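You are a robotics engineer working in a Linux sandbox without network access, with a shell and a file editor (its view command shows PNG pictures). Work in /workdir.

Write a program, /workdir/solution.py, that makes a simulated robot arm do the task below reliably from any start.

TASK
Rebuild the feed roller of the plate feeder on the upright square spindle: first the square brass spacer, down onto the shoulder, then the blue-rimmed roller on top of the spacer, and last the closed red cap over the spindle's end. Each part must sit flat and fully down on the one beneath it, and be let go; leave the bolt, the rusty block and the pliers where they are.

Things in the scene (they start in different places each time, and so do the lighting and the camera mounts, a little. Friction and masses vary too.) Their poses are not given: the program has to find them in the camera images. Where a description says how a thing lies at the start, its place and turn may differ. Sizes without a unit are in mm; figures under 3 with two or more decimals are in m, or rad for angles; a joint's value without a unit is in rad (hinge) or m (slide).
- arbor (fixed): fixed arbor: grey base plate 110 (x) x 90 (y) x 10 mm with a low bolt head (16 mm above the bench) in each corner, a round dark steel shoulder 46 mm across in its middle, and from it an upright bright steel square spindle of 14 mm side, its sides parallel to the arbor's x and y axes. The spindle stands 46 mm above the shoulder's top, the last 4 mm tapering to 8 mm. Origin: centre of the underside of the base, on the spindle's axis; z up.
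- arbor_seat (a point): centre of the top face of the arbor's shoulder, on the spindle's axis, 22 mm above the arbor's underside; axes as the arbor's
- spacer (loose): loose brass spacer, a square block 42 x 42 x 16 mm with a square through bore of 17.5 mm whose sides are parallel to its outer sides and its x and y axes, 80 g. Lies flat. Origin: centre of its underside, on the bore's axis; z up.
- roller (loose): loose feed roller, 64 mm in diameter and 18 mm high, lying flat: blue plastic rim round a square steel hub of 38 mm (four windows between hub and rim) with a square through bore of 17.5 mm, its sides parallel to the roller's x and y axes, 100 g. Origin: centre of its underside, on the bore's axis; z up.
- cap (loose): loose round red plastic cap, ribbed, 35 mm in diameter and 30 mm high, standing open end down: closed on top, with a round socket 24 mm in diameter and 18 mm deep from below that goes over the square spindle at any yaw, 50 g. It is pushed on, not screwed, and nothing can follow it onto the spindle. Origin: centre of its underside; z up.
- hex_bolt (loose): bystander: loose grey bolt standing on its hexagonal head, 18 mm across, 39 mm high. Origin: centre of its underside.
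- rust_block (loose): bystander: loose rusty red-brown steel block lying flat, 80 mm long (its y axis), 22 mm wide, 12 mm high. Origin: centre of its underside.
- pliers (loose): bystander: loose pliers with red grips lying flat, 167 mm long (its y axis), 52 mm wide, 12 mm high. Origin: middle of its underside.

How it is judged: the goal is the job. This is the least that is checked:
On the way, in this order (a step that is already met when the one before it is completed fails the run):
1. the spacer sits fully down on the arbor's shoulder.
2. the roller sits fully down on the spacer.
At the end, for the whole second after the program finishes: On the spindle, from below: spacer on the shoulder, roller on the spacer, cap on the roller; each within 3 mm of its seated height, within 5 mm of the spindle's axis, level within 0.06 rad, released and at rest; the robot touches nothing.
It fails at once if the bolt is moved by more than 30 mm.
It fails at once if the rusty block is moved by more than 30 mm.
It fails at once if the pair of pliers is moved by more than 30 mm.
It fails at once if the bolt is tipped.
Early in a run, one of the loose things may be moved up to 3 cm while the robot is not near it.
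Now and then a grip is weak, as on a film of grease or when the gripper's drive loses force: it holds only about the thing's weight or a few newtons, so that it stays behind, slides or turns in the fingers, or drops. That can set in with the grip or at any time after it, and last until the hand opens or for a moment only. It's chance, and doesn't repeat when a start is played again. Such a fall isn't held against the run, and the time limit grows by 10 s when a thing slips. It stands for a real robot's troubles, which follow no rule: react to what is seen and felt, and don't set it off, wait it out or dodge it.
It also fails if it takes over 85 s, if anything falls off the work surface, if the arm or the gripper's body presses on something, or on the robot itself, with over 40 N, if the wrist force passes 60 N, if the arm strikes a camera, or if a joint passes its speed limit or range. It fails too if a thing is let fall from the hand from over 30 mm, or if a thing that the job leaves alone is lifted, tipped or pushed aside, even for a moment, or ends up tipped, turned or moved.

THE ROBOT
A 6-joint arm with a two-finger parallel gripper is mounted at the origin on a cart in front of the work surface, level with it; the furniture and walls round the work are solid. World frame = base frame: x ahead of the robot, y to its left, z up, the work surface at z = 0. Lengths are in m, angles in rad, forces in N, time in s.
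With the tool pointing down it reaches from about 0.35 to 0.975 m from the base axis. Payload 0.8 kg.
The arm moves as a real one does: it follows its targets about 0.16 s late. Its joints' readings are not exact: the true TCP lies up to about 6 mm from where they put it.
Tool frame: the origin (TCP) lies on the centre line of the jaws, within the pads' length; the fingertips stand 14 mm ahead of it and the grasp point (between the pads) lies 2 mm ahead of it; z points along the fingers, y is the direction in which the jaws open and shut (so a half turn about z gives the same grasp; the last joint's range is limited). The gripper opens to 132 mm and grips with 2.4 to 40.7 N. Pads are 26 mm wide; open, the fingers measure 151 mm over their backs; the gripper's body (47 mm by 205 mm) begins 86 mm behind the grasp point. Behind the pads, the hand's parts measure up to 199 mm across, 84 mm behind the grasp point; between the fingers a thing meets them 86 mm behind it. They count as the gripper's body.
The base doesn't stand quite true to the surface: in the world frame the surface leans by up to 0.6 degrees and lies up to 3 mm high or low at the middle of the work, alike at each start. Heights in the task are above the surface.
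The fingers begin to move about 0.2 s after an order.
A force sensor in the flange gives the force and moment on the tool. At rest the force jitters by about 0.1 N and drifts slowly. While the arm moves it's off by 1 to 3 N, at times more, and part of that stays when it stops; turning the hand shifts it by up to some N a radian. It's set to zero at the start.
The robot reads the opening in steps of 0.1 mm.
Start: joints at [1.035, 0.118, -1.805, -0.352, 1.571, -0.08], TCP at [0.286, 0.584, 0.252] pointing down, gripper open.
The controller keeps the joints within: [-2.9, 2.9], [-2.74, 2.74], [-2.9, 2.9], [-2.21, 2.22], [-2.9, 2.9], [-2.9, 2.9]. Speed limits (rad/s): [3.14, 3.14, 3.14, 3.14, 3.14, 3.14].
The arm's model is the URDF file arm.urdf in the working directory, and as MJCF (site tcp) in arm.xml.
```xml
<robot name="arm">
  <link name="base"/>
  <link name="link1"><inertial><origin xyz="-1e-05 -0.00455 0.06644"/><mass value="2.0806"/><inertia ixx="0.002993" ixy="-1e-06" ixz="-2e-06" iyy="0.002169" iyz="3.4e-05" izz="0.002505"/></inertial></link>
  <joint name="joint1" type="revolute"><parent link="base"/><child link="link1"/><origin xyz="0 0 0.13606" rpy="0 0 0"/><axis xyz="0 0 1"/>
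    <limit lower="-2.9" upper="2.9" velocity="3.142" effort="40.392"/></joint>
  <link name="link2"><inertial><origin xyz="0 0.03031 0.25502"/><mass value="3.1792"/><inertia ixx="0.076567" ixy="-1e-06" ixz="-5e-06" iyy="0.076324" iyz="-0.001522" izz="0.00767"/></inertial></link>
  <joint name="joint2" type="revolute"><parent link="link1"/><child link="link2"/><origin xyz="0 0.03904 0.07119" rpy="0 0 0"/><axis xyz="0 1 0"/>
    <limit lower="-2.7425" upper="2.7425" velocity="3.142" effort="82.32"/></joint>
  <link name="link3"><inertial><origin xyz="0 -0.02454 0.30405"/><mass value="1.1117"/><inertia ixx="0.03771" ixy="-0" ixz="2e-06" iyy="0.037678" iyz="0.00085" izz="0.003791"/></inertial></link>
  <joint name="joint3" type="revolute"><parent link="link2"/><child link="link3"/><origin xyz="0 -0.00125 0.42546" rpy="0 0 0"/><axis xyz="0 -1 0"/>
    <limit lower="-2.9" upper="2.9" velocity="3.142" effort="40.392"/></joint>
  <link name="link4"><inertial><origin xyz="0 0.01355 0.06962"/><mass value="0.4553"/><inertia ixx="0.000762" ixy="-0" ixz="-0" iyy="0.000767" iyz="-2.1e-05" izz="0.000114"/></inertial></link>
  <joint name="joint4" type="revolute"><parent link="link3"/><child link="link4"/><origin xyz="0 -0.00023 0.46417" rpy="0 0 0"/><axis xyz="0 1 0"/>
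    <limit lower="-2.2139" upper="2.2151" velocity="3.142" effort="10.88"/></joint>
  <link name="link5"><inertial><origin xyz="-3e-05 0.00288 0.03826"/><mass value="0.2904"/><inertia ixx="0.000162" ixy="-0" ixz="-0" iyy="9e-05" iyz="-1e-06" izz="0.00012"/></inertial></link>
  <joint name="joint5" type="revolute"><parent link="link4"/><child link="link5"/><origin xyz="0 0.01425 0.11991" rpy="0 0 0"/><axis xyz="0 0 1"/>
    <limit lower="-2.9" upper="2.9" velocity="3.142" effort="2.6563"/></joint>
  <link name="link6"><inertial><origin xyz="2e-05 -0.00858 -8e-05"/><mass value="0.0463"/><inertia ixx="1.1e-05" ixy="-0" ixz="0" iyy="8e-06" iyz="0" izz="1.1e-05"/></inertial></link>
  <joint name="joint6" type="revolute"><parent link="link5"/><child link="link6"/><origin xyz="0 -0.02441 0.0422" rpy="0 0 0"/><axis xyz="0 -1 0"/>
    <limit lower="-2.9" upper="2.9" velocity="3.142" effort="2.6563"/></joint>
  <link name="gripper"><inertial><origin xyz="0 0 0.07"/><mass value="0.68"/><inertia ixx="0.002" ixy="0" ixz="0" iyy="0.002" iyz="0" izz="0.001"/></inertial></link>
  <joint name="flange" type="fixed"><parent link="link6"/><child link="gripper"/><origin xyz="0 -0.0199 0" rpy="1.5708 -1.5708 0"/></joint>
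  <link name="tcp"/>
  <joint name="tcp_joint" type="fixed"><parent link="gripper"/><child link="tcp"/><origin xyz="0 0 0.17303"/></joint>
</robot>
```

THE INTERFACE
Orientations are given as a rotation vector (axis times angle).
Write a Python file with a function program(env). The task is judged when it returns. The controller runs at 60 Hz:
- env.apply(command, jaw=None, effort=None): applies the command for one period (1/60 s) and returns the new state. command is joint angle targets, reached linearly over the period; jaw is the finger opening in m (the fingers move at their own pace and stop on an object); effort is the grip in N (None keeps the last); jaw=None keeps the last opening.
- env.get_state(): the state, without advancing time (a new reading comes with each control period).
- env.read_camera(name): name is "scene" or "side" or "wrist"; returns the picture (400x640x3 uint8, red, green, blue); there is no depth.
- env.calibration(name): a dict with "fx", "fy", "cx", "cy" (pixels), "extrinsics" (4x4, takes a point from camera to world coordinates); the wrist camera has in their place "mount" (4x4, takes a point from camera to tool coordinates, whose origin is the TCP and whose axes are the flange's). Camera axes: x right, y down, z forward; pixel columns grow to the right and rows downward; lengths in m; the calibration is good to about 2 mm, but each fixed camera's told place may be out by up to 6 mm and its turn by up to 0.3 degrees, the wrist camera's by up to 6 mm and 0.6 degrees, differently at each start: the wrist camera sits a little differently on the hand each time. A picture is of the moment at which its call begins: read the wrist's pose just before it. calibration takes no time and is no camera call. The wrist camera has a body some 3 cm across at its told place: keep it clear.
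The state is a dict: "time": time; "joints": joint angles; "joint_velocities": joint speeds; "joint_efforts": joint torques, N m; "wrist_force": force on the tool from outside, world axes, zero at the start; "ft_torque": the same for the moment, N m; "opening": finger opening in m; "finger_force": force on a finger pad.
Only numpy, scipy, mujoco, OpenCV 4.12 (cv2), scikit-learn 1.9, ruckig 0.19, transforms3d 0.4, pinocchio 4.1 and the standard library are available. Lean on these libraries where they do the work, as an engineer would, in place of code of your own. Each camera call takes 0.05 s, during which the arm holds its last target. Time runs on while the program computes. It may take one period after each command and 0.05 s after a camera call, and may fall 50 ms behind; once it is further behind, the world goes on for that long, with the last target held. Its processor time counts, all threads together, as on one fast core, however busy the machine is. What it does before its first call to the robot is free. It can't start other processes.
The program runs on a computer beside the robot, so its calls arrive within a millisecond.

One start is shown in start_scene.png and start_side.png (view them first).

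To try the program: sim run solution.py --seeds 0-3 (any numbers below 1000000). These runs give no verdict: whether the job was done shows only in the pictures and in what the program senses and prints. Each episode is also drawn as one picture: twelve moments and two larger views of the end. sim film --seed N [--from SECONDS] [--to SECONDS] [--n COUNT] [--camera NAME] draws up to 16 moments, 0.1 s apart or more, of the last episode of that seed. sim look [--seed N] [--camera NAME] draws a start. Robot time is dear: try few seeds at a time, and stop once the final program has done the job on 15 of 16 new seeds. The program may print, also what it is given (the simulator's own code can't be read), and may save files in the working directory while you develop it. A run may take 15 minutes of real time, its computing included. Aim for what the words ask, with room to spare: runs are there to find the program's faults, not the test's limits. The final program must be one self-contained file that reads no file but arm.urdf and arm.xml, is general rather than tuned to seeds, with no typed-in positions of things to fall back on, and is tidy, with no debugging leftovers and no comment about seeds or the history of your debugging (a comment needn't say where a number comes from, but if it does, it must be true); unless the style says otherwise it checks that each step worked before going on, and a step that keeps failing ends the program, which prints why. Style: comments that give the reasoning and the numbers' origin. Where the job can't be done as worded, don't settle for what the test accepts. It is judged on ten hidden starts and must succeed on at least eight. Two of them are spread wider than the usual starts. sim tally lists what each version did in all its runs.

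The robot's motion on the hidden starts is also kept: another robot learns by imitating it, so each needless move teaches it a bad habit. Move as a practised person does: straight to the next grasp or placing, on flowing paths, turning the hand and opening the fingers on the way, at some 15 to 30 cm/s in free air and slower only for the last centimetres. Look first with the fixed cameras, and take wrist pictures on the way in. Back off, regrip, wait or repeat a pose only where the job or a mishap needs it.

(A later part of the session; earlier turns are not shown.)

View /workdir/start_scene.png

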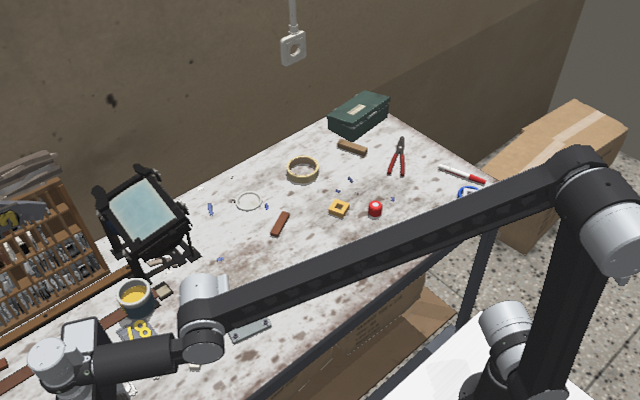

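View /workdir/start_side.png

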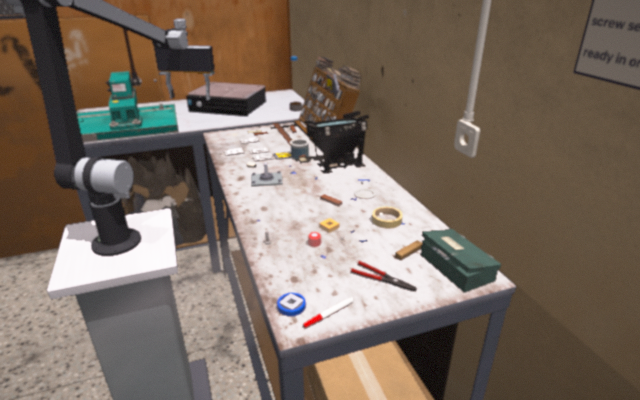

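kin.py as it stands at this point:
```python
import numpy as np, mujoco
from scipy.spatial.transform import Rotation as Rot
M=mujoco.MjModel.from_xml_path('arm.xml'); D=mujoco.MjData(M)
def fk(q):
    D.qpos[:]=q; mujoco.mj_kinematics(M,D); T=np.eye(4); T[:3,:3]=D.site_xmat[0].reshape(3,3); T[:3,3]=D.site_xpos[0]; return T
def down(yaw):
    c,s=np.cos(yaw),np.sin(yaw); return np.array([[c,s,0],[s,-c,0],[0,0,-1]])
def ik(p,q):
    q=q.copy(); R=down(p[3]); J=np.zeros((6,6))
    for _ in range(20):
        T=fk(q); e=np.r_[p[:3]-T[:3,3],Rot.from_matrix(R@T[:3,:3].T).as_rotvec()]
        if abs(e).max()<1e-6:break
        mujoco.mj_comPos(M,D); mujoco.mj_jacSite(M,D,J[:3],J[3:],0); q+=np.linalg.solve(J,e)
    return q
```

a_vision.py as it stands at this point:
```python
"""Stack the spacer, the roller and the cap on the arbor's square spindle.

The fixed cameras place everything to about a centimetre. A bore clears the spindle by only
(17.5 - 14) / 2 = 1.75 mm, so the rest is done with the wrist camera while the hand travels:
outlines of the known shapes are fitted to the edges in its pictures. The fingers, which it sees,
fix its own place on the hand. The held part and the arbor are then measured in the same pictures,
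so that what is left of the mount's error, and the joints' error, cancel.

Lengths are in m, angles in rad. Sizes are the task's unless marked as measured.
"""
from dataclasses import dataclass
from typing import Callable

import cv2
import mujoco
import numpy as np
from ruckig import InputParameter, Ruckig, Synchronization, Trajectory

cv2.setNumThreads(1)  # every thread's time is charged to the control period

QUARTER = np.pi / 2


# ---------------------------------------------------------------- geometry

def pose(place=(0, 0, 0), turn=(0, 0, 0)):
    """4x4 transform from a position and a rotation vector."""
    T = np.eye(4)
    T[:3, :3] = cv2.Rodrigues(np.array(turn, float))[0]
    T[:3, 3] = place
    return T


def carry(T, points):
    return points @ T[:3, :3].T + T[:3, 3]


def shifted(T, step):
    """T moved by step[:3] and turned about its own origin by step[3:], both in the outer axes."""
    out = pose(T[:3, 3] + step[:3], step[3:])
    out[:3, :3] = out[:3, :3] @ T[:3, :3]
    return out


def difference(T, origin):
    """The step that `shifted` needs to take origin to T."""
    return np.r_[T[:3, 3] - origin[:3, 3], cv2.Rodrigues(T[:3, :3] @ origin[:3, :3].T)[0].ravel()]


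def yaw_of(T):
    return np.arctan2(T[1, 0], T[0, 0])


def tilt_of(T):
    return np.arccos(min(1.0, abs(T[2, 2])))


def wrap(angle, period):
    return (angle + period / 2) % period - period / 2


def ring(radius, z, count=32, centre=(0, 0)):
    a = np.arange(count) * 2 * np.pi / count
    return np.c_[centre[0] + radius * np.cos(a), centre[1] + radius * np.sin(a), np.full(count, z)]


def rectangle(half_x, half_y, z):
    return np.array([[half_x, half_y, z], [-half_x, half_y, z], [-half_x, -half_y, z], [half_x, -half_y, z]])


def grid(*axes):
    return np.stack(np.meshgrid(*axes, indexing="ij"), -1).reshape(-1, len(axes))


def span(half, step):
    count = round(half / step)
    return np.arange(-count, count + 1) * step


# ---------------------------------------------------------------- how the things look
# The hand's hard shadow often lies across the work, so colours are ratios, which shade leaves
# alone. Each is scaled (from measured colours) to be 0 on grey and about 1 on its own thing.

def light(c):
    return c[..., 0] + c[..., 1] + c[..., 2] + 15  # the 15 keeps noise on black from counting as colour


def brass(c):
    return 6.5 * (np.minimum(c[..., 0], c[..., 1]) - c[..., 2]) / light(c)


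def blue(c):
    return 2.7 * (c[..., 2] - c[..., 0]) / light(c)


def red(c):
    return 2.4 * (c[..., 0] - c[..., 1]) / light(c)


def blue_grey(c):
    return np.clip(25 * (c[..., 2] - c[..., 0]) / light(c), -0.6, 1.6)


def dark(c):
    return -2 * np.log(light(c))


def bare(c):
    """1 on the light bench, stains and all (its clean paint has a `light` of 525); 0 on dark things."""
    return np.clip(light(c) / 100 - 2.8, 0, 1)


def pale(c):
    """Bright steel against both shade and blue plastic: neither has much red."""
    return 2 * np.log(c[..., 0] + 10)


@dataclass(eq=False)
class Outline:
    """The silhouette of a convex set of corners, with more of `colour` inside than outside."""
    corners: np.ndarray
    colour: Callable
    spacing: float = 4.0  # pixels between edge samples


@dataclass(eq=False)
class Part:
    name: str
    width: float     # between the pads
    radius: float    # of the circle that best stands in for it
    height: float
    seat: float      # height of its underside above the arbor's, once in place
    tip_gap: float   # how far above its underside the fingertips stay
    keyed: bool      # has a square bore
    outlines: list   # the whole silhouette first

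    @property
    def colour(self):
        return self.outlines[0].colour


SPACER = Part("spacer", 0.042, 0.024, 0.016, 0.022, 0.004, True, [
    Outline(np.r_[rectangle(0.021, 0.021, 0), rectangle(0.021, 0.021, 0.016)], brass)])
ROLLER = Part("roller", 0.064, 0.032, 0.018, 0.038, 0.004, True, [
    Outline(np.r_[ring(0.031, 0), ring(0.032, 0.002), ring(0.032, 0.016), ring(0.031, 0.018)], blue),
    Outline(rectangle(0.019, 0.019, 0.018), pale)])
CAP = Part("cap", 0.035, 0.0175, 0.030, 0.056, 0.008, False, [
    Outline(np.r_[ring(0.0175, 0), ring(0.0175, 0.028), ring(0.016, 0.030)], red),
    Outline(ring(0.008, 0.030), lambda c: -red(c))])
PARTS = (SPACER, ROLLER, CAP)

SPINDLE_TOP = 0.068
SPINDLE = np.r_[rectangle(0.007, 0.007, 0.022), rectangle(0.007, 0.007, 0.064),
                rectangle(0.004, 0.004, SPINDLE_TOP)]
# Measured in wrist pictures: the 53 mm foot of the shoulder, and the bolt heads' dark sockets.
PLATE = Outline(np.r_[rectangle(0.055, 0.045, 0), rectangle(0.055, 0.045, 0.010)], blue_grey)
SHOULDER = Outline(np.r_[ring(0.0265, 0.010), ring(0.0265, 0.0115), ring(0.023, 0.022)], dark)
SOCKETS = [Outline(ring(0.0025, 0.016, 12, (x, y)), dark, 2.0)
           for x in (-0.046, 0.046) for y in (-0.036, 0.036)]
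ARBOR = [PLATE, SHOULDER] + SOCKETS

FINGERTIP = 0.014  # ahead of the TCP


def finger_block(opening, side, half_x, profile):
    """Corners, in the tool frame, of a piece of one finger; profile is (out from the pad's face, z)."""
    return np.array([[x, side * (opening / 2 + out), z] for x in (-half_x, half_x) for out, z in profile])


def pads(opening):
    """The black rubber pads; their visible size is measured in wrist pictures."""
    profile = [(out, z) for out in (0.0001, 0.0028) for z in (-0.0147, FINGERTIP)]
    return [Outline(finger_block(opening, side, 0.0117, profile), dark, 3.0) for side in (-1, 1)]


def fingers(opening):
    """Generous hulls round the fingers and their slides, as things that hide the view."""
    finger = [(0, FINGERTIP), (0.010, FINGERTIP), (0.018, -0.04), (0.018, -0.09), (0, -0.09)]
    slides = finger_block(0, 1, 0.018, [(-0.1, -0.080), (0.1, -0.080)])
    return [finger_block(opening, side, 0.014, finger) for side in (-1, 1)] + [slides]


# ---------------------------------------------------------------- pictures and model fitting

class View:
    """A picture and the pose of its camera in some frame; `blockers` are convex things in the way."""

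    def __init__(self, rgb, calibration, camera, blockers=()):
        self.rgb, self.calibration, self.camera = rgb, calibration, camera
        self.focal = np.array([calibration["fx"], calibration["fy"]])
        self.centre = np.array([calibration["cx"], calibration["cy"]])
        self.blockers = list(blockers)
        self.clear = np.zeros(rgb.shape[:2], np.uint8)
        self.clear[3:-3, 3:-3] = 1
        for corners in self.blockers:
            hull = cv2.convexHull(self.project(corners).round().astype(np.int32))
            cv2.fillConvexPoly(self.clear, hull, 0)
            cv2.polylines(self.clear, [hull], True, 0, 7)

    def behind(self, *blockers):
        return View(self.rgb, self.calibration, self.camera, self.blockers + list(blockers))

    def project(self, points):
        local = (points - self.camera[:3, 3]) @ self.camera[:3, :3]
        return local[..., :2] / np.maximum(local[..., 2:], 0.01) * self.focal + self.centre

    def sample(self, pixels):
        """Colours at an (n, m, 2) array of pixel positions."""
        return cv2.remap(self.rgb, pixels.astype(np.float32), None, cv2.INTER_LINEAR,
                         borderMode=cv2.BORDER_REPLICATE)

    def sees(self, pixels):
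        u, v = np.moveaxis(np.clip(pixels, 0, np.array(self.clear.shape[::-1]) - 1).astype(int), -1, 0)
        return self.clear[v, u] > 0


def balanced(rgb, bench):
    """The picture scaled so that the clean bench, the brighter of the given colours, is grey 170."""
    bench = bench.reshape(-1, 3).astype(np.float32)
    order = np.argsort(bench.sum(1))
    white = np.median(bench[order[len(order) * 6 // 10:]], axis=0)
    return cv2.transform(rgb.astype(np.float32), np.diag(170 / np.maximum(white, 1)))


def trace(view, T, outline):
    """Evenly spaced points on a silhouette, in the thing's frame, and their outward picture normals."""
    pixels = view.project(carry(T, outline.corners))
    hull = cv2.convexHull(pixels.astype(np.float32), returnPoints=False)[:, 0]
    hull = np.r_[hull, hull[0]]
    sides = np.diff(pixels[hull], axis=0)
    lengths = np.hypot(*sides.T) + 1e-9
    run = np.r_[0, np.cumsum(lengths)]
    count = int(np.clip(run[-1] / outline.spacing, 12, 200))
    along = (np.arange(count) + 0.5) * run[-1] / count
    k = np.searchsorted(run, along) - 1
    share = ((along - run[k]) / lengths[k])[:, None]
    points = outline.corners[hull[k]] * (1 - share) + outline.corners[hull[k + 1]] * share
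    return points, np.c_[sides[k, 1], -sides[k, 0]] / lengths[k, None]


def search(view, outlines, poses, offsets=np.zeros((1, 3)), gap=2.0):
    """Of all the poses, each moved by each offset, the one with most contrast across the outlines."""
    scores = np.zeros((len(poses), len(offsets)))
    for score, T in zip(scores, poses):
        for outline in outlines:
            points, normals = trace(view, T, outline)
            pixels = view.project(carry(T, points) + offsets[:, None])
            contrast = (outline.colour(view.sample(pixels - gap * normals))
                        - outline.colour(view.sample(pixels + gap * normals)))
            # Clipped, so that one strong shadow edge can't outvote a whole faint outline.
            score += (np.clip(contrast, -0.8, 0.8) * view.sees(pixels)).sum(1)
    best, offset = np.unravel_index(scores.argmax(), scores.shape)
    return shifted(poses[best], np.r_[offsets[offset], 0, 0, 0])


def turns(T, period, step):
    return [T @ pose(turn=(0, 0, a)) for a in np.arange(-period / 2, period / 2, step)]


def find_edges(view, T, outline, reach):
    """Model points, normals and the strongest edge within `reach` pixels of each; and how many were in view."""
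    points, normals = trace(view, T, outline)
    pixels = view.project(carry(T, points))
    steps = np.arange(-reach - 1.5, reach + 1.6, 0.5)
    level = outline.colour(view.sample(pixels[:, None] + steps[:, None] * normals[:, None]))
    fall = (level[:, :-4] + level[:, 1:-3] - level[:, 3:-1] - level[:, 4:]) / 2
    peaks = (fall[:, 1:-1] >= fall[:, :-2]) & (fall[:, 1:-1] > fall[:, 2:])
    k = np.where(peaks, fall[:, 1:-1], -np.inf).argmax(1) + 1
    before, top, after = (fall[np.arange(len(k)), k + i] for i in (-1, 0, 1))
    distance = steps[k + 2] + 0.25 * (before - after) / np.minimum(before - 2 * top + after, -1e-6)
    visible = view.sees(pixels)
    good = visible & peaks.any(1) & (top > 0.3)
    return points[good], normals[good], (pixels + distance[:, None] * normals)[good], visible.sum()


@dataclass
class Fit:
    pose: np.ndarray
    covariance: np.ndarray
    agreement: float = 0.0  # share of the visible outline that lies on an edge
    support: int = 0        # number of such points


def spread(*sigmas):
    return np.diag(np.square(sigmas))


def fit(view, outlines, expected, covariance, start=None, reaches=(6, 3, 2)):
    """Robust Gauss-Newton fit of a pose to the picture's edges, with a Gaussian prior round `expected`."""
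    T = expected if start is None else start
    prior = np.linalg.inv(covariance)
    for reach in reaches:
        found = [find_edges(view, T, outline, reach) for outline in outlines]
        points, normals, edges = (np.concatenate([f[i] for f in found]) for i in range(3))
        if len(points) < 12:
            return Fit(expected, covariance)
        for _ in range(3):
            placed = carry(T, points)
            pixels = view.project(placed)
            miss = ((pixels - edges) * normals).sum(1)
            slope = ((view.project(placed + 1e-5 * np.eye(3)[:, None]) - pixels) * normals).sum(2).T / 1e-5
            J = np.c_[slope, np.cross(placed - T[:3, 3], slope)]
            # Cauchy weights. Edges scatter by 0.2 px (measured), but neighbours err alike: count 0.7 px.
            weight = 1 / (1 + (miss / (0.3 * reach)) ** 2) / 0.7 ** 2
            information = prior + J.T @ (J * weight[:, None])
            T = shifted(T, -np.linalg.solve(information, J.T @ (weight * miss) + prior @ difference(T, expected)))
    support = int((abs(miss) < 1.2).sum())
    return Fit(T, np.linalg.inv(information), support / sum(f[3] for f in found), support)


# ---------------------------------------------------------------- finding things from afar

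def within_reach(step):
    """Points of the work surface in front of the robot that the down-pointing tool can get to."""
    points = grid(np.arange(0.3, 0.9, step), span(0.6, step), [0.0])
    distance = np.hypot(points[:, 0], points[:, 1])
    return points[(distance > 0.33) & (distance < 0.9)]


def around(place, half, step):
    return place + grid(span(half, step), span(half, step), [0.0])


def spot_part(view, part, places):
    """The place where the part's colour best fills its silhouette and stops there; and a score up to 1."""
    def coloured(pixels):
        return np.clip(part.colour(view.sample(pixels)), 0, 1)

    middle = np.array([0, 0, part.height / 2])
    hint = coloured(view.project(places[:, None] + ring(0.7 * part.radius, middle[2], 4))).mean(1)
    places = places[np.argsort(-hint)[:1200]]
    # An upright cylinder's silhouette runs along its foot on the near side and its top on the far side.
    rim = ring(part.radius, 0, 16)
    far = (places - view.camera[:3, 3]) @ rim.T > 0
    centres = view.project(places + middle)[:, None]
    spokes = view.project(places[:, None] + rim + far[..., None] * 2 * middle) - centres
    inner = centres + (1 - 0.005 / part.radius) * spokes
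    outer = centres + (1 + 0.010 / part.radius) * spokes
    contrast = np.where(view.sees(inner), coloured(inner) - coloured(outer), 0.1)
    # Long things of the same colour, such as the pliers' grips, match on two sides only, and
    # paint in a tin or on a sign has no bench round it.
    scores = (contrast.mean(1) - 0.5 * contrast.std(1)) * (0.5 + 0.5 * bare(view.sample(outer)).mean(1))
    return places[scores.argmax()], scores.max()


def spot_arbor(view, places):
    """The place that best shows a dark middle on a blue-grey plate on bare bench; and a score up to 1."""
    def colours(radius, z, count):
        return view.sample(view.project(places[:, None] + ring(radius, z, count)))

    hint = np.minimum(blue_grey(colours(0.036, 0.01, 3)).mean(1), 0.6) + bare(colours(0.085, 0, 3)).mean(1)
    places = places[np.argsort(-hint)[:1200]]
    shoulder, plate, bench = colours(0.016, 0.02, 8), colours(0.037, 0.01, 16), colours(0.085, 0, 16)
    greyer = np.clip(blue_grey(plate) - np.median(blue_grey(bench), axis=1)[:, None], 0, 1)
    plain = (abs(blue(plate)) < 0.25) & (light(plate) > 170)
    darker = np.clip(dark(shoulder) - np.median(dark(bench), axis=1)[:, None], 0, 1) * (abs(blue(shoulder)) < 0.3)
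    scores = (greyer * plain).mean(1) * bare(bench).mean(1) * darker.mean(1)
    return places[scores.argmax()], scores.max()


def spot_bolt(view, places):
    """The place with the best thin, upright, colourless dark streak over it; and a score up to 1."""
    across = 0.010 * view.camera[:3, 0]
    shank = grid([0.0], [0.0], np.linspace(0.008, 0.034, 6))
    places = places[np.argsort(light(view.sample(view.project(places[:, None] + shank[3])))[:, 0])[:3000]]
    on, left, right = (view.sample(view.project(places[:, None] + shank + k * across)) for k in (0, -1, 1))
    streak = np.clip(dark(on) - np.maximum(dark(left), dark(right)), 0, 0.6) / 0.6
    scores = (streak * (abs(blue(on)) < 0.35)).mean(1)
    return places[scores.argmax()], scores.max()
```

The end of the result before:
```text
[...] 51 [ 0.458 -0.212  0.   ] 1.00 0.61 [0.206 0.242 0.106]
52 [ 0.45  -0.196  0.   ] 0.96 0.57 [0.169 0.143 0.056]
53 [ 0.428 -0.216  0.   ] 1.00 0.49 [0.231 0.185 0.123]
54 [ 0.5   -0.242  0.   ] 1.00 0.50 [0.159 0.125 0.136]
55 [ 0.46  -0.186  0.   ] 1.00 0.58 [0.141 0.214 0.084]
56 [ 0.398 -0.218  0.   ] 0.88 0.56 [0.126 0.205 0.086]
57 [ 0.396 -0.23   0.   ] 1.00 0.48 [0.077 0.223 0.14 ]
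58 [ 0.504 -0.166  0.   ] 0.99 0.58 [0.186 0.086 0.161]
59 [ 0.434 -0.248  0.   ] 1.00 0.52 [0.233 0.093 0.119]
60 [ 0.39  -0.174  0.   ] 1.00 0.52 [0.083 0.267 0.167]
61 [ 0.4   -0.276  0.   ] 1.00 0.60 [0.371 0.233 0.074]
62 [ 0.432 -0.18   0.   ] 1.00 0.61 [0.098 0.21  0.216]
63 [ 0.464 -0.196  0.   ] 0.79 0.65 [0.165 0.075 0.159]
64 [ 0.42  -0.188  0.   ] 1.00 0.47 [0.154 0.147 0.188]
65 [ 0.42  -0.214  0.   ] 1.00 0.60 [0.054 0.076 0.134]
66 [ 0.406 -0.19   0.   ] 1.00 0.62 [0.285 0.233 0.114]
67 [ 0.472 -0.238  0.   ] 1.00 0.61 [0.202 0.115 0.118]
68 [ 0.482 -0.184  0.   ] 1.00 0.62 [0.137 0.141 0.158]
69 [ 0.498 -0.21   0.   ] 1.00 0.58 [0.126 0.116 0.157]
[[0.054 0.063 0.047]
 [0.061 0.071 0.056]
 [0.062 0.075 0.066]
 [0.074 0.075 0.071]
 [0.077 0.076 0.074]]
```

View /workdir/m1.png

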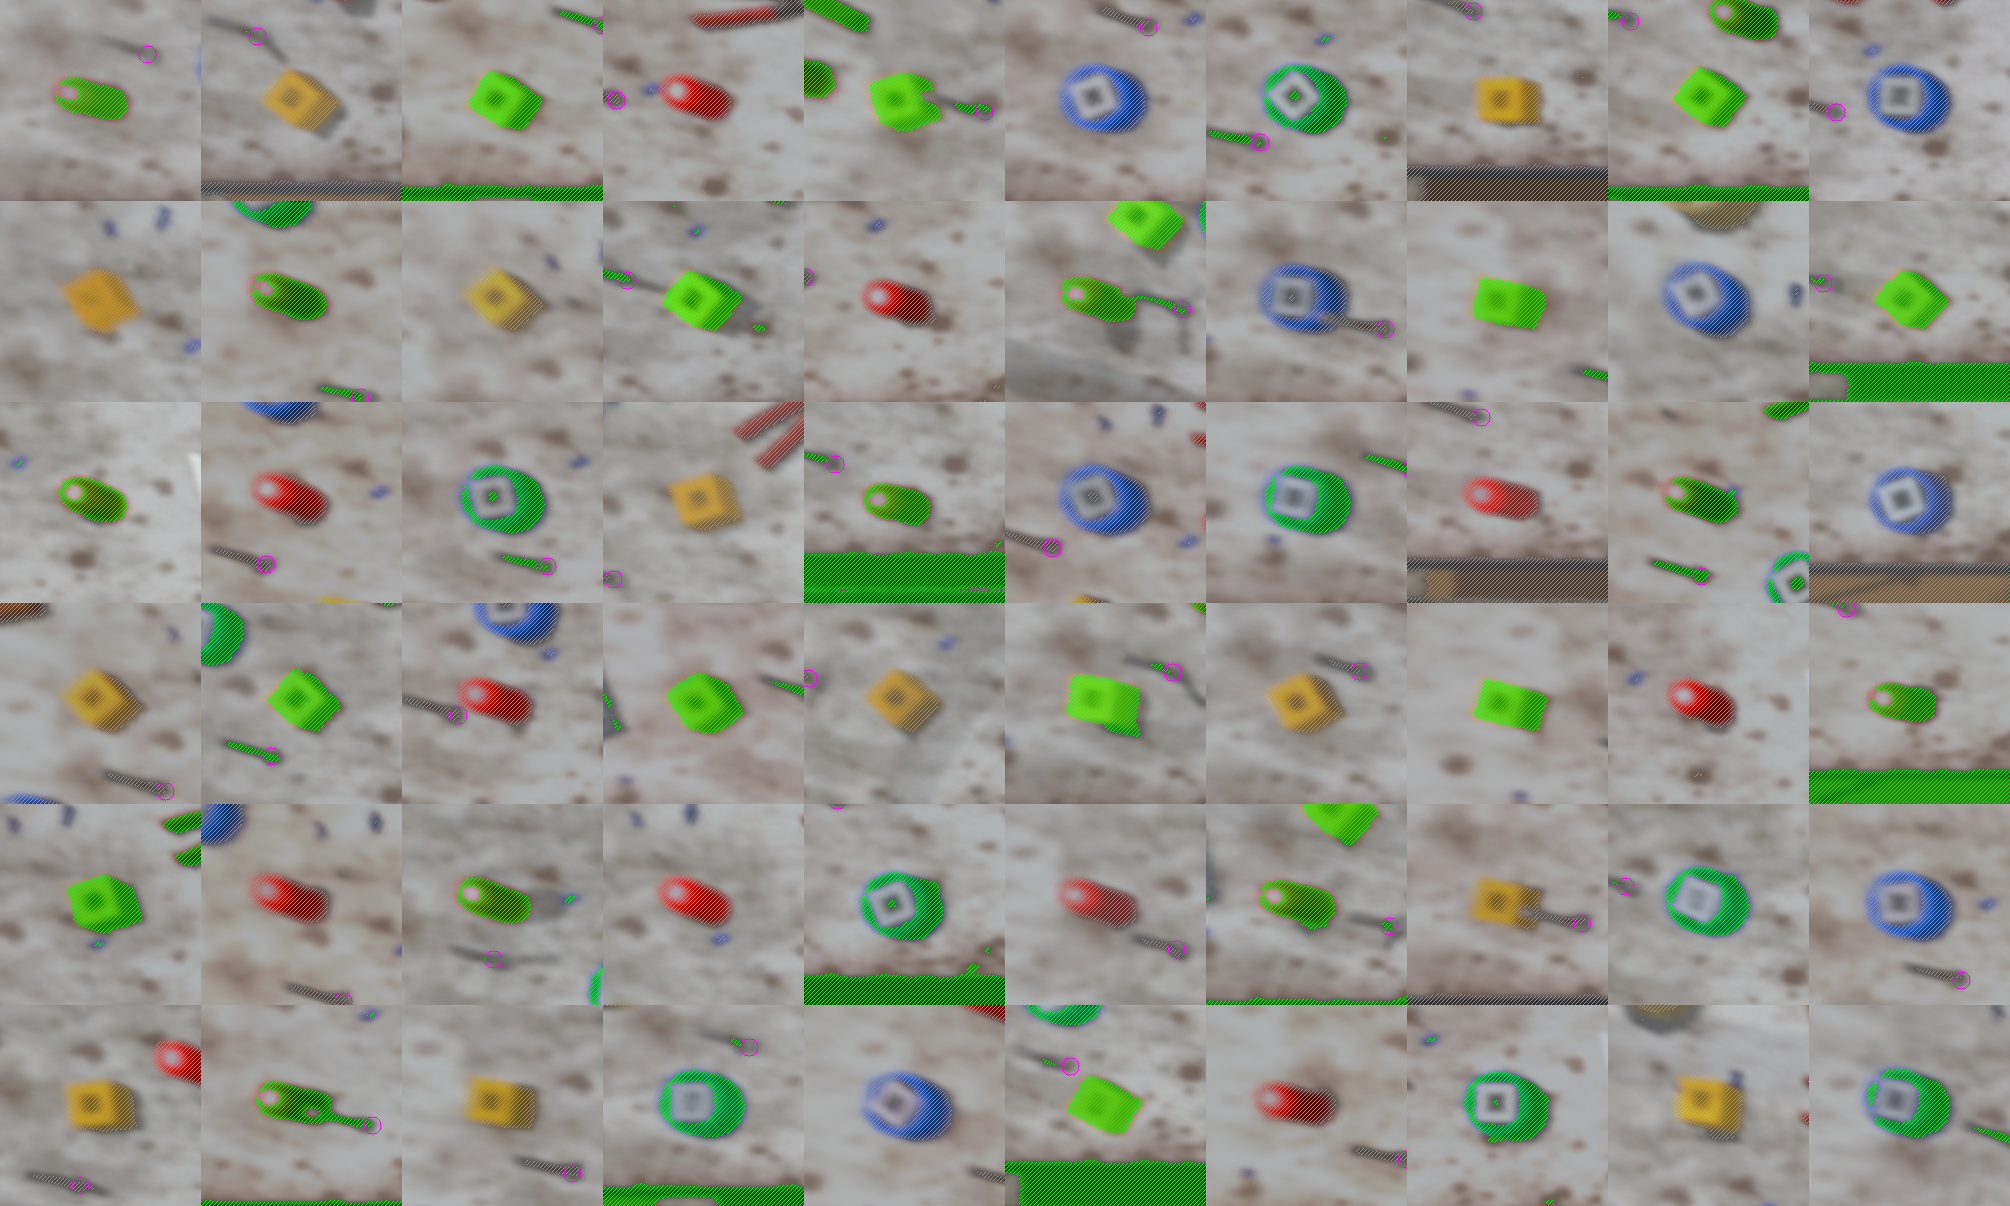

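```bash
cd /workdir; python - <<'E'
s=open('a_vision.py').read()
s=s[:s.index('def spot_bolt')]+'''def clutter(view, part, T):
    """Points round a part, relative to it, where something may stand in a finger's way."""
    view = view.behind(carry(T, part.outlines[0].corners))
    places = around(T[:3, 3], 0.09, 0.003)
    # Low things (the block, the pliers, other parts) are darker or more coloured than any stain.
    pixels = view.project(places[:, None] + [0, 0, 0.008])
    c = view.sample(pixels)[:, 0]
    low = view.sees(pixels)[:, 0] & ((light(c) < 300) | (np.ptp(c, axis=1) > 0.13 * light(c)))
    # The bolt can be as faint as a stain, but it is a thin streak that stands upright.
    shank = places[:, None] + grid([0.0], [0.0], np.linspace(0.008, 0.034, 6))
    on, left, right = (view.sample(view.project(shank + k * 0.01 * view.camera[:3, 0])) for k in (0, -1, 1))
    streak = np.clip((dark(on) - np.maximum(dark(left), dark(right))) / 0.6, 0, 1) * (abs(blue(on)) < 0.35)
    bolt_heads = (places[streak.mean(1) > 0.65, None] + ring(0.009, 0, 6)).reshape(-1, 3)
    points = (np.r_[places[low], bolt_heads] - T[:3, 3])[:, :2]
    return points[np.hypot(*points.T) > part.radius + 0.003]


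def sight_part(view, part, near, height_doubt, tilt_doubt):
    """Fit a part that lies within 5 cm of `near`: far enough to follow one that has been moved by 3 cm."""
    place, score = spot_part(view, part, around(near, 0.05, 0.002))
    covariance = spread(0.01, 0.01, height_doubt, tilt_doubt, tilt_doubt, 0.2)
    found = Fit(pose(place), covariance)
    if score < 0.2:
        return found
    # Twice, as the roller's hub shows its turn only once the rim has given the exact centre.
    for _ in range(2):
        start = search(view, part.outlines, turns(found.pose, QUARTER, 0.08)) if part.keyed else found.pose
        found = fit(view, part.outlines, pose(place, (0, 0, yaw_of(start))), covariance, start)
    return found


def sight_arbor(view, near):
    """Fit the arbor within 3 cm of `near`: centre from the round shoulder, then turn from the plate."""
    start = search(view, [SHOULDER], [pose(near)], around(0, 0.03, 0.002), gap=3.0)
    start = search(view, [PLATE], turns(start, np.pi, 0.06), gap=4.0)
    return fit(view, ARBOR, start, spread(0.01, 0.01, 0.005, 0.006, 0.006, 0.1), reaches=(8, 4, 2, 2))
'''
open('a_vision.py','w').write(s)
E
cat > b_motion.py <<'E'


# ---------------------------------------------------------------- moving the arm

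PERIOD = 1 / 60
LAG = 0.16


def pointing_down(yaw, pitch=0.0):
    """The tool's orientation with its x axis (the camera's side) at `yaw`, pitched about the jaws' axis."""
    return pose(turn=(0, 0, yaw)) @ pose(turn=(np.pi, 0, 0)) @ pose(turn=(0, pitch, 0))


class Axes:
    """Coordinates that move together on jerk-limited paths. Each path runs to 0 and is added to `goal`."""

    def __init__(self, position, speed, acceleration, jerk):
        self.goal = np.atleast_1d(position).astype(float)
        self.speed, self.acceleration, self.jerk = speed, acceleration, jerk
        self.clock = 0.0
        self.paths = []

    def state(self):
        total = np.zeros((3, len(self.goal)))
        total[0] = self.goal
        for begun, path in self.paths:
            total += path.at_time(self.clock - begun)
        return total

    @property
    def position(self):
        return self.state()[0]

    @property
    def remaining(self):
        return max((begun + path.duration - self.clock for begun, path in self.paths), default=0.0)

    def advance(self, seconds):
        self.clock += seconds
        self.paths = [(begun, path) for begun, path in self.paths if begun + path.duration > self.clock]

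    def aim(self, goal, speed=None, duration=0.0):
        """Head for a new goal from the present motion."""
        position, velocity, acceleration = self.state()
        self.goal, self.paths = np.atleast_1d(goal).astype(float), []
        self._add(position - self.goal, velocity, acceleration, speed or self.speed, duration)

    def nudge(self, goal, duration=0.25):
        """Lay a correction over the move under way; replanning while braking would overshoot."""
        still = np.zeros(len(self.goal))
        self._add(self.goal - goal, still, still, self.speed, max(duration, self.remaining))
        self.goal = np.atleast_1d(goal).astype(float)

    def _add(self, offset, velocity, acceleration, speed, duration):
        count = len(offset)
        share = np.maximum(abs(offset) / (np.linalg.norm(offset) + 1e-9), 0.3)  # limits apply along the line
        request = InputParameter(count)
        request.current_position, request.current_velocity = offset.tolist(), velocity.tolist()
        request.current_acceleration = acceleration.tolist()
        request.target_position = [0.0] * count
        request.max_velocity = (speed * share).tolist()
        request.max_acceleration = (self.acceleration * share).tolist()
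        request.max_jerk = (self.jerk * share).tolist()
        request.synchronization = Synchronization.Phase
        request.minimum_duration = max(duration, PERIOD)
        path = Trajectory(count)
        Ruckig(count).calculate(request, path)
        self.paths.append((self.clock, path))


class Arm:
    """Drives the TCP. Level travel, height and turn run independently, so that corners are rounded off."""

    def __init__(self, env, model):
        self.env, self.model, self.data = env, model, mujoco.MjData(model)
        self.state = env.get_state()
        self.command = np.array(self.state["joints"], float)
        tool = self.tool
        self.level = Axes(tool[:2, 3], speed=0.27, acceleration=0.7, jerk=4.0)
        self.height = Axes(tool[2, 3], speed=0.18, acceleration=0.7, jerk=6.0)
        self.turn = Axes([yaw_of(tool), 0.0], speed=1.3, acceleration=4.0, jerk=25.0)
        self.jaw = self.effort = None
        self.owed = 0.0  # path time to be made up for a picture
        self.lifts = [0.0] * 3

    def forward(self, joints):
        self.data.qpos[:] = joints
        mujoco.mj_kinematics(self.model, self.data)
        T = pose(self.data.site("tcp").xpos)
        T[:3, :3] = self.data.site("tcp").xmat.reshape(3, 3)
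        return T

    def inverse(self, target):
        """Damped Newton steps from the last command, which keeps the arm in its posture."""
        joints, J = self.command.copy(), np.zeros((6, 6))
        for _ in range(3):
            error = difference(target, self.forward(joints))
            mujoco.mj_comPos(self.model, self.data)
            mujoco.mj_jacSite(self.model, self.data, J[:3], J[3:], self.model.site("tcp").id)
            joints += J.T @ np.linalg.solve(J @ J.T + 1e-5 * np.eye(6), error)
        stride = 2.6 * PERIOD  # under the joints' 3.14 rad/s
        joints = np.clip(joints, self.command - stride, self.command + stride)
        return np.clip(joints, self.model.jnt_range[:, 0] + 0.05, self.model.jnt_range[:, 1] - 0.05)

    @property
    def tool(self):
        return self.forward(self.state["joints"])

    @property
    def z(self):
        """The commanded height, which the arm reaches LAG later."""
        return self.height.position[0]

    @property
    def time(self):
        return self.state["time"]

    @property
    def opening(self):
        return self.state["opening"]

    def upward_force(self, periods=3):
        """Median over the last readings: single ones jump while the arm moves."""
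        return np.median(self.lifts[-periods:])

    def step(self):
        extra = min(self.owed, PERIOD / 2)
        self.owed -= extra
        for axes in (self.level, self.height, self.turn):
            axes.advance(PERIOD + extra)
        self.command = self.inverse(pose([*self.level.position, self.z]) @ pointing_down(*self.turn.position))
        self.state = self.env.apply(self.command, self.jaw, self.effort)
        self.lifts = self.lifts[-60:] + [self.state["wrist_force"][2]]

    def picture(self, camera):
        """A picture and the state at its moment.

        The target stands still for three periods meanwhile. The path makes up half of that before
        and half after, and the arm's lag smooths the rest, so the hand keeps its pace.
        """
        if self.level.remaining or self.height.remaining:
            self.owed += 1.5 * PERIOD
            while self.owed > 1e-6:
                self.step()
            self.owed = 1.5 * PERIOD
        state = self.env.get_state()
        return self.env.read_camera(camera), state
E
cat > c_job.py <<'E'


# ---------------------------------------------------------------- the job

GRIP = 30.0          # N: thirty times the heaviest part's weight
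FINGER_ROOM = 0.009  # between each open pad and the part
BOLT_TOP = 0.039     # the tallest loose thing
CLEAR = SPINDLE_TOP + 0.022  # the lowest of hand and load travels at this height
TOUCH = 4.0          # N: above the 1 to 3 N by which the force reading is off in motion
TRIES = 4


class Mishap(Exception):
    """A step went wrong in a way that another try may mend."""


class GiveUp(Exception):
    """The job can't go on."""


class Job:
    def __init__(self, env, model):
        self.arm = Arm(env, model)
        self.calibration = {name: env.calibration(name) for name in ("scene", "side", "wrist")}
        # Where the true tool frame lies in the one the told mount implies: up to 6 mm and 0.6 degrees off.
        self.hand = Fit(np.eye(4), spread(0.004, 0.004, 0.004, 0.005, 0.005, 0.005))
        self.arbor = None   # Fit; its support is 0 until the wrist camera has seen it
        self.held = None    # the part in the fingers
        self.grasp = None   # its pose in the tool frame
        self.stack = []     # the parts in place

    # ---- waiting

    def run_until(self, done, timeout=8.0):
        """Keep moving until done() or the timeout, minding the load; says whether it was done."""
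        deadline = self.arm.time + timeout
        while not done():
            if self.arm.time >= deadline:
                return False
            self.arm.step()
            if self.held and self.arm.opening < self.held.width - 0.006:
                part, self.held = self.held, None
                raise Mishap(f"the {part.name} slipped out of the fingers")
        return True

    def run_for(self, seconds):
        self.run_until(lambda: False, seconds)

    # ---- looking

    @property
    def bench(self):
        """The work surface's height as the joints' readings have it."""
        return self.arbor.pose[2, 3]

    def fixed_view(self, name):
        rgb, _ = self.arm.picture(name)
        calibration = self.calibration[name]
        raw = View(rgb, calibration, calibration["extrinsics"])
        return View(balanced(rgb, raw.sample(raw.project(within_reach(0.03)[None]))), calibration, raw.camera)

    @property
    def mount(self):
        return np.linalg.inv(self.hand.pose) @ self.calibration["wrist"]["mount"]

    def wrist_view(self):
        """A wrist picture in the world frame, and the tool's pose in it. Idle fingers refine the mount."""
        before = self.arm.opening
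        rgb, state = self.arm.picture("wrist")
        rgb, calibration, opening = balanced(rgb, rgb[::12, ::12]), self.calibration["wrist"], state["opening"]
        if not self.held and abs(opening - before) < 0.0003 and opening > 0.05:
            self.fit_hand(View(rgb, calibration, calibration["mount"]), opening)
        tool = self.arm.forward(state["joints"])
        return View(rgb, calibration, tool @ self.mount, [carry(tool, hull) for hull in fingers(opening)]), tool

    def fit_hand(self, view, opening):
        start = None
        if not self.hand.support:
            offsets = grid(span(0.0075, 0.0015), span(0.0075, 0.0015), span(0.006, 0.003))
            start = search(view, pads(opening), [np.eye(4)], offsets, gap=3.0)
        found = fit(view, pads(opening), self.hand.pose, self.hand.covariance, start, reaches=(4, 2))
        if found.agreement > 0.6:
            self.hand = found

    def in_sight(self, place, margin):
        """Whether the wrist camera now has this point at least `margin` pixels inside its picture."""
        calibration = self.calibration["wrist"]
        x, y, z = carry(np.linalg.inv(self.arm.tool @ self.mount), place)
        return (abs(x / z) * calibration["fx"] < calibration["cx"] - margin
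                and abs(y / z) * calibration["fy"] < calibration["cy"] - margin)

    def find_arbor(self, view):
        place, score = spot_arbor(view, within_reach(0.005))
        if score < 0.2:
            raise GiveUp("the arbor is not to be seen")
        T = search(view, [PLATE], turns(pose(place), np.pi, 0.08), around(0, 0.004, 0.004))
        self.arbor = Fit(T, spread(0.01, 0.01, 0.005, 0.006, 0.006, 0.1))

    def seated_pose(self, part):
        return self.arbor.pose @ pose((0, 0, part.seat))

    def fit_arbor(self, view):
        """Update the arbor's pose from a wrist picture; says whether the picture showed it."""
        view = view.behind(*(carry(self.seated_pose(part), part.outlines[0].corners) for part in self.stack))
        if self.arbor.support:
            # The joints' error changes by a millimetre or two (measured) from one posture to another.
            drift = spread(0.002, 0.002, 0.001, 0.002, 0.002, 0.01)
            found = fit(view.behind(carry(self.arbor.pose, SPINDLE)), ARBOR, self.arbor.pose,
                        self.arbor.covariance + drift)
        else:
            found = sight_arbor(view, self.arbor.pose[:3, 3])
        if found.agreement < 0.5 or found.support < 50:
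            return False
        self.arbor = found
        return True

    def find_part(self, part, side):
        """A part's rough pose, and the clutter round it. The arm may hide it from one fixed camera."""
        view = side
        place, score = spot_part(view, part, within_reach(0.005))
        if score < 0.25:
            view = self.fixed_view("scene")
            place, score = spot_part(view, part, within_reach(0.005))
        if score < 0.25:
            raise GiveUp(f"the {part.name} is not to be seen")
        T = search(view, part.outlines, turns(pose(place), QUARTER, 0.1), around(0, 0.004, 0.002), gap=1.5)
        return T, clutter(view, part, T)

    def fit_grasp(self, view):
        """Update the held part's pose in the fingers, where it can slide and pitch but not move sideways."""
        part = self.held
        view = View(view.rgb, view.calibration, self.mount)
        doubt = spread(0.003, 0.0007, 0.001, 0.01, 0.02, 0.1)
        found = fit(view, part.outlines, self.grasp, doubt, reaches=(8, 4, 2))
        if found.agreement > 0.6:
            self.grasp = found.pose

    # ---- picking

    def easiest_yaw(self, yaws, place, penalties=0.0):
        """The yaw that needs least turning and keeps the last joint near the middle of its range."""
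        arm = self.arm
        wrist = yaws - np.arctan2(place[1], place[0])
        cost = (yaws - arm.turn.goal[0]) ** 2 + 0.7 * wrist ** 2 + 1e3 * (abs(wrist) > 2.5)
        return yaws[np.argmin(cost + penalties)]

    def grasp_yaw(self, part, T, obstacles):
        """A yaw square to the spacer's sides, or any for a round part, with the fingers clear of things."""
        yaws = yaw_of(T) + span(2 * np.pi, QUARTER) if part is SPACER else span(np.pi, 0.05)
        plate = carry(self.arbor.pose, grid(span(0.055, 0.005), span(0.045, 0.005), [0.0]))
        x, y = np.r_[obstacles, (plate - T[:3, 3])[:, :2]].T
        cos, sin = np.cos(yaws)[:, None], np.sin(yaws)[:, None]
        # Up to the bolt's height an open finger is 26 mm wide and (measured) 13 mm thick.
        along = np.maximum(abs(cos * x + sin * y) - 0.013, 0)
        across = np.maximum(abs(cos * y - sin * x) - (part.width / 2 + FINGER_ROOM + 0.013), 0)
        crowding = (np.clip(1 - np.hypot(along, across) / 0.018, 0, 1) ** 2).sum(1)
        return self.easiest_yaw(yaws, T[:3, 3], 2 * crowding)

    def set_off(self, lowest, over, goal, turn):
        """Rise, and start for the goal as the point `lowest` below the TCP is about to pass the height `over`."""
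        arm = self.arm
        cruise = self.bench + CLEAR + lowest
        if arm.z < cruise:
            arm.height.aim(cruise)
        self.run_until(lambda: arm.z - lowest > self.bench + over - 0.012)
        arm.level.aim(goal, duration=0.8 * abs(turn[0] - arm.turn.position[0]) + 0.4)
        arm.turn.aim(turn, duration=arm.level.remaining - 0.2)
        if arm.z > cruise:
            arm.height.aim(cruise, duration=arm.level.remaining - 0.3)

    def reach_for(self, part, T, obstacles):
        """Travel to a part and come down round it, correcting from wrist pictures; returns its pose."""
        arm = self.arm
        seen = False

        def look():
            nonlocal T, seen
            view, _ = self.wrist_view()
            found = sight_part(view, part, np.r_[T[:2, 3], T[2, 3] if seen else self.bench], 0.003, 0.01)
            if found.agreement < 0.6 or found.support < 25:
                return False
            T, seen = found.pose, True
            arm.level.nudge(T[:2, 3])
            if part is SPACER:
                arm.turn.nudge([arm.turn.goal[0] + wrap(yaw_of(T) - arm.turn.goal[0], QUARTER), 0])
            return True

        self.set_off(FINGERTIP, SPINDLE_TOP, T[:2, 3], [self.grasp_yaw(part, T, obstacles), 0])
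        self.run_for(0.3)
        arm.jaw, arm.effort = part.width + 2 * FINGER_ROOM, GRIP
        # A look at the arbor in passing gives the bench's height and the spindle's turn early.
        while not self.arbor.support and arm.level.remaining > 1.1:
            self.run_until(lambda: self.in_sight(self.arbor.pose[:3, 3], 70) or arm.level.remaining < 1.1)
            self.fit_arbor(self.wrist_view()[0])
            self.run_until(lambda: arm.level.remaining < 1.1, 0.4)
        self.run_until(lambda: arm.level.remaining < 0.6
                       or arm.level.remaining < 1.0 and self.in_sight(T[:3, 3], 50))
        look()
        self.run_until(lambda: arm.level.remaining < 0.45)
        for _ in range(TRIES):
            if look():
                break
            self.run_for(0.3)
        else:
            raise Mishap(f"the wrist camera does not find the {part.name}")
        # The fingertips take 0.4 s to get down to the bolt's height; by then the hand is over the part.
        self.run_until(lambda: max(arm.level.remaining, arm.turn.remaining) < 0.35)
        arm.height.aim(T[2, 3] + part.tip_gap + FINGERTIP, speed=0.13)
        self.run_until(lambda: arm.height.remaining < 0.45)
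        free = arm.upward_force(15)
        look()
        arm.height.aim(T[2, 3] + part.tip_gap + FINGERTIP, speed=0.08)
        self.run_until(lambda: not arm.height.remaining or arm.upward_force() > free + 2 * TOUCH)
        if arm.height.remaining:
            raise Mishap(f"the fingers met something on the way down to the {part.name}")
        return T

    def grip(self, part, T):
        """Close on a part. The fingers start 0.2 s late, which is the time the arm needs to arrive."""
        arm = self.arm
        arm.jaw = part.width - 0.015
        self.run_until(lambda: arm.state["finger_force"] > 0.6 * GRIP, 0.9)
        if abs(arm.opening - part.width) > 0.004:
            raise Mishap(f"the fingers closed to {1000 * arm.opening:.0f} mm, not on the {part.name}'s sides")
        self.held, self.grasp = part, np.linalg.inv(arm.tool) @ T
        self.grasp[1, 3] = 0  # the pads centre it

    # ---- placing

    def placing_pose(self):
        """The tool's position and turn that put the held part's underside level and square on the spindle's tip."""
        arm, tip = self.arm, carry(self.arbor.pose, np.array([0, 0, SPINDLE_TOP]))
        yaw = arm.turn.goal[0]
        if self.held.keyed:
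            yaw += wrap(yaw_of(self.arbor.pose) - yaw_of(pointing_down(yaw) @ self.grasp), QUARTER)
        return tip - (pointing_down(yaw) @ self.grasp)[:3, 3], [yaw, 0.0]

    def take_aim(self):
        """Measure load and arbor in one picture and correct the move under way; says whether both showed."""
        view, tool = self.wrist_view()
        self.fit_grasp(view)
        seen = self.fit_arbor(view.behind(carry(tool @ self.grasp, self.held.outlines[0].corners)))
        place, turn = self.placing_pose()
        self.arm.level.nudge(place[:2])
        self.arm.turn.nudge(turn)
        return seen

    def bring_over_spindle(self):
        arm, part = self.arm, self.held
        square = yaw_of(self.arbor.pose) - yaw_of(pointing_down(0) @ self.grasp)
        yaws = square + span(3 * np.pi, QUARTER) if part.keyed else span(np.pi, 0.05)
        yaw = self.easiest_yaw(yaws, self.arbor.pose[:3, 3])
        offset = (pointing_down(yaw) @ self.grasp)[:3, 3]
        self.set_off(-offset[2], BOLT_TOP, self.arbor.pose[:2, 3] - offset[:2], [yaw, 0])
        for remaining in (0.6, 0.15):
            self.run_until(lambda: arm.level.remaining < remaining)
            self.take_aim()
        # Joint friction leaves the hand some millimetres off for half a second (measured); sink meanwhile.
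        arm.height.aim(self.placing_pose()[0][2] + 0.003, speed=0.035)
        self.run_until(lambda: arm.height.remaining < 0.35)
        for _ in range(TRIES):
            if self.take_aim():
                break
        else:
            raise GiveUp("the wrist camera does not find the arbor")
        self.run_until(self.lined_up, 1.5)

    def lined_up(self):
        arm = self.arm
        tool = arm.tool
        return (np.linalg.norm(tool[:2, 3] - arm.level.goal) < 0.0007
                and abs(wrap(yaw_of(tool) - arm.turn.goal[0], np.pi)) < 0.03)

    def slide_down(self):
        """Lower the held part until it is stopped; returns how far above its seat that is."""
        arm, part = self.arm, self.held
        at_tip = self.placing_pose()[0][2]
        at_seat = at_tip - SPINDLE_TOP + part.seat
        free = arm.upward_force(15)

        def stopped():
            return arm.upward_force() > free + TOUCH

        # Slowly over the taper, briskly along the spindle, slowly onto the seat and 3 mm beyond.
        for speed, until in ((0.03, at_tip - 0.008), (0.07, at_seat + 0.007), (0.025, at_seat - 0.0029)):
            if arm.z > until and not stopped():
                arm.height.aim(at_seat - 0.003, speed)
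                self.run_until(lambda: arm.z <= until or stopped())
        self.run_until(stopped, 2 * LAG)
        reached = arm.tool[2, 3]
        arm.height.aim(reached)
        return reached - at_seat

    def thread(self):
        short = self.slide_down()
        if short > 0.004:
            raise GiveUp(f"blocked {short}")

    def let_go(self):
        arm, part = self.arm, self.held
        self.held = None
        arm.jaw = part.width + 2 * FINGER_ROOM
        side = self.fixed_view("side")
        self.run_until(lambda: arm.opening > part.width + 0.003, 1.0)
        return side

    def is_seated(self, part, T):
        view, _ = self.wrist_view()
        view = View(view.rgb, view.calibration, view.camera)
        found = fit(view, part.outlines, T, spread(0.003, 0.003, 0.003, 0.05, 0.05, 0.1))
        return True

    def run(self):
        arm = self.arm
        side = self.fixed_view("side")
        self.find_arbor(side)
        self.wrist_view()
        for part in PARTS:
            T = self.reach_for(part, *self.find_part(part, side))
            self.grip(part, T)
            self.bring_over_spindle()
            self.thread()
            T = arm.tool @ self.grasp
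            side = self.let_go()
            self.is_seated(part, T)
            self.stack.append(part)
        arm.height.aim(self.bench + CAP.seat + CAP.height + FINGERTIP + 0.03)
        self.run_for(arm.height.remaining + LAG)


def program(env):
    model = mujoco.MjModel.from_xml_path("arm.xml")
    try:
        Job(env, model).run()
        print("Done: spacer, roller and cap are seated.")
    except GiveUp as reason:
        print(f"Stopped: {reason}.")
E
cat > d_dbg.py <<'E'

# ======== development wrapper
import pickle, time as _t, sys as _s, traceback as _tb
_program=program; _fit=fit; _rec=dict(log=[],pics=[],fits=[]); _now=[0]
class _Env:
    def __init__(s,e): s.e=e
    def get_state(s): return s.e.get_state()
    def calibration(s,n): c=s.e.calibration(n); _rec['cal_'+n]=c; return c
    def apply(s,q,jaw=None,effort=None):
        jaw,effort=_tamper(jaw,effort)
        st=s.e.apply(q,jaw,effort); _rec['log'].append((np.array(q),jaw,st)); _now[0]=st['time']; return st
    def read_camera(s,n):
        st=s.e.get_state(); im=s.e.read_camera(n); _rec['pics'].append((n,st,im)); return im
def _tamper(j,e): return j,e
def fit(view,outlines,*a,**k):
    f=_fit(view,outlines,*a,**k)
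    _rec['fits'].append(dict(t=_now[0],who=_s._getframe(1).f_code.co_name,pic=len(_rec['pics'])-1,cam=view.camera,pose=f.pose,sd=np.sqrt(np.diag(f.covariance)),ag=f.agreement,n=f.support,corners=[o.corners for o in outlines]))
    return f
_print=print
def print(*a): _print('[%.2f]'%_now[0],*a)
_job=[]
def _wrap(n):
    g=getattr(Job,n)
    def h(s,*a,**k):
        _job[:]=[s]; t=_now[0]; r=g(s,*a,**k); _rec.setdefault('ev',[]).append((n,t,_now[0],r if isinstance(r,(float,bool,np.bool_)) else None)); return r
    setattr(Job,n,h)
for _n in ('reach_for','grip','bring_over_spindle','slide_down','let_go','is_seated'):
    if hasattr(Job,_n): _wrap(_n)
def program(env):
    try: _program(_Env(env))
    except Exception: _print(_tb.format_exc())
    finally:
        tag='%04d'%(abs(_rec['cal_side']['extrinsics'][0,3])*1e7%10000)
        _print('rec',tag,' '.join('%s@%.1f%s'%(n[:5],b,'' if r is None else '=%.1f'%(r*1e3) if isinstance(r,float) else '=%s'%r) for n,a,b,r in _rec.get('ev',[])))
        pickle.dump(_rec,open('data/r%s.pkl'%tag,'wb'))
E
cat > build.sh <<'E'
cat a_vision.py b_motion.py c_job.py > solution.py; cat solution.py d_dbg.py $1 > dbg.py
E
cat > show.py <<'E'
import pickle,sys
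from solution import *
from kin import fk
np.set_printoptions(precision=1,suppress=True,linewidth=220)
r=pickle.load(open('data/r%s.pkl'%sys.argv[1],'rb')); t0,t1=(float(a) for a in (sys.argv[3:5] or (0,999)))
if 'f' in sys.argv[2]:
  for f in r['fits']:
    if t0<=f['t']<=t1: print('%5.2f %-11s pic%-2d'%(f['t'],f['who'],f['pic']),f['pose'][:3,3]*1e3,'axis',f['pose'][:2,2]*1e3,'yaw %.1f'%np.degrees(wrap(yaw_of(f['pose']),QUARTER)),'sd',f['sd'][:5]*1e3,'ag %.2f n %d'%(f['ag'],f['n']))
if 'p' in sys.argv[2]:
  ims=[]
  for i,(n,st,im) in enumerate(r['pics']):
    if n!='wrist' or not t0<=st['time']<=t1: continue
    im=np.clip(im*1.25,0,255).astype('u1')
    for f in {f['who']:f for f in r['fits'] if f['pic']==i}.values():
        v=View(im,r['cal_'+n],f['cam'])
        for c in f['corners']: cv2.polylines(im,[cv2.convexHull((v.project(carry(f['pose'],c))*16).astype('i4'))],True,(0,255,0) if f['ag']>.6 else (255,0,255),1,cv2.LINE_AA,4)
    cv2.putText(im,'%d %.2f'%(i,st['time']),(5,20),0,.7,(255,255,0),2);ims.append(im)
  ims=ims[:24];n=4 if len(ims)>12 else 3
  while len(ims)%n: ims.append(ims[0]*0)
  cv2.imwrite('m1.png',np.vstack([np.hstack(ims[i:i+n]) for i in range(0,len(ims),n)])[...,::-1])
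if 'l' in sys.argv[2]:
  for q,j,s in r['log'][::3]:
    if t0<=s['time']<=t1: print('%.2f'%s['time'],fk(q)[:3,3]*1e3,fk(s['joints'])[:3,3]*1e3,s['wrist_force'],s['ft_torque']*1e2,'%.1f %.1f'%(s['opening']*1e3,s['finger_force']))
if 's' in sys.argv[2]:
  t=np.array([s['time'] for q,j,s in r['log']]);T=np.array([fk(s['joints']) for q,j,s in r['log']]);P=T[:,:3,3]
  v=np.linalg.norm(np.gradient(P,t,axis=0),axis=1);im=np.full((900,1900,3),255,'u1')
  for y,c in((300-v*800,(0,0,255)),(550-P[:,2]*1000,(255,0,0)),(650-np.unwrap([yaw_of(a) for a in T])*60,(0,150,0)),(850-np.array([s['wrist_force'][2] for q,j,s in r['log']])*5,(0,0,0))):
    cv2.polylines(im,[np.c_[t/t[-1]*1890,y].astype('i4')],False,c)
  for k in range(int(t[-1])+1): cv2.putText(im,str(k),(int(k/t[-1]*1890),895),0,.4,0)
  for y in(300,220,140,60): cv2.line(im,(0,y),(1900,y),(200,200,200))
  cv2.imwrite('m2.png',im);d=np.diff(t);print('gaps',[(round(float(a),2),round(float(b),3)) for a,b in zip(t,d) if b>.07 or .02<b<.06])
E
sh build.sh; sim run dbg.py --seeds 0
```

```text
seed 0: ran (23.97 s, 0.05 s of it while the program computed)
  peaks (forces smoothed over 0.04 s; joint_speed as a share of its limit): {'wrist_N': 14.68, 'joint_speed': 0.47}
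  printed:
    [22.62] Done: spacer, roller and cap are seated.
    rec 7988 reach@4.1 grip@4.5 bring@6.3 slide@7.7=2.3 let_g@8.0 is_se@8.0=True reach@10.2 grip@10.6 bring@12.3 slide@13.4=2.8 let_g@13.7 is_se@13.7=True reach@16.9 grip@17.3 bring@20.8 slide@21.5=2.9 let_g@21.8 is_se@21.8=True
seed 0 drawn, picture: /workdir/pics/film_5_0.png
1 run
```

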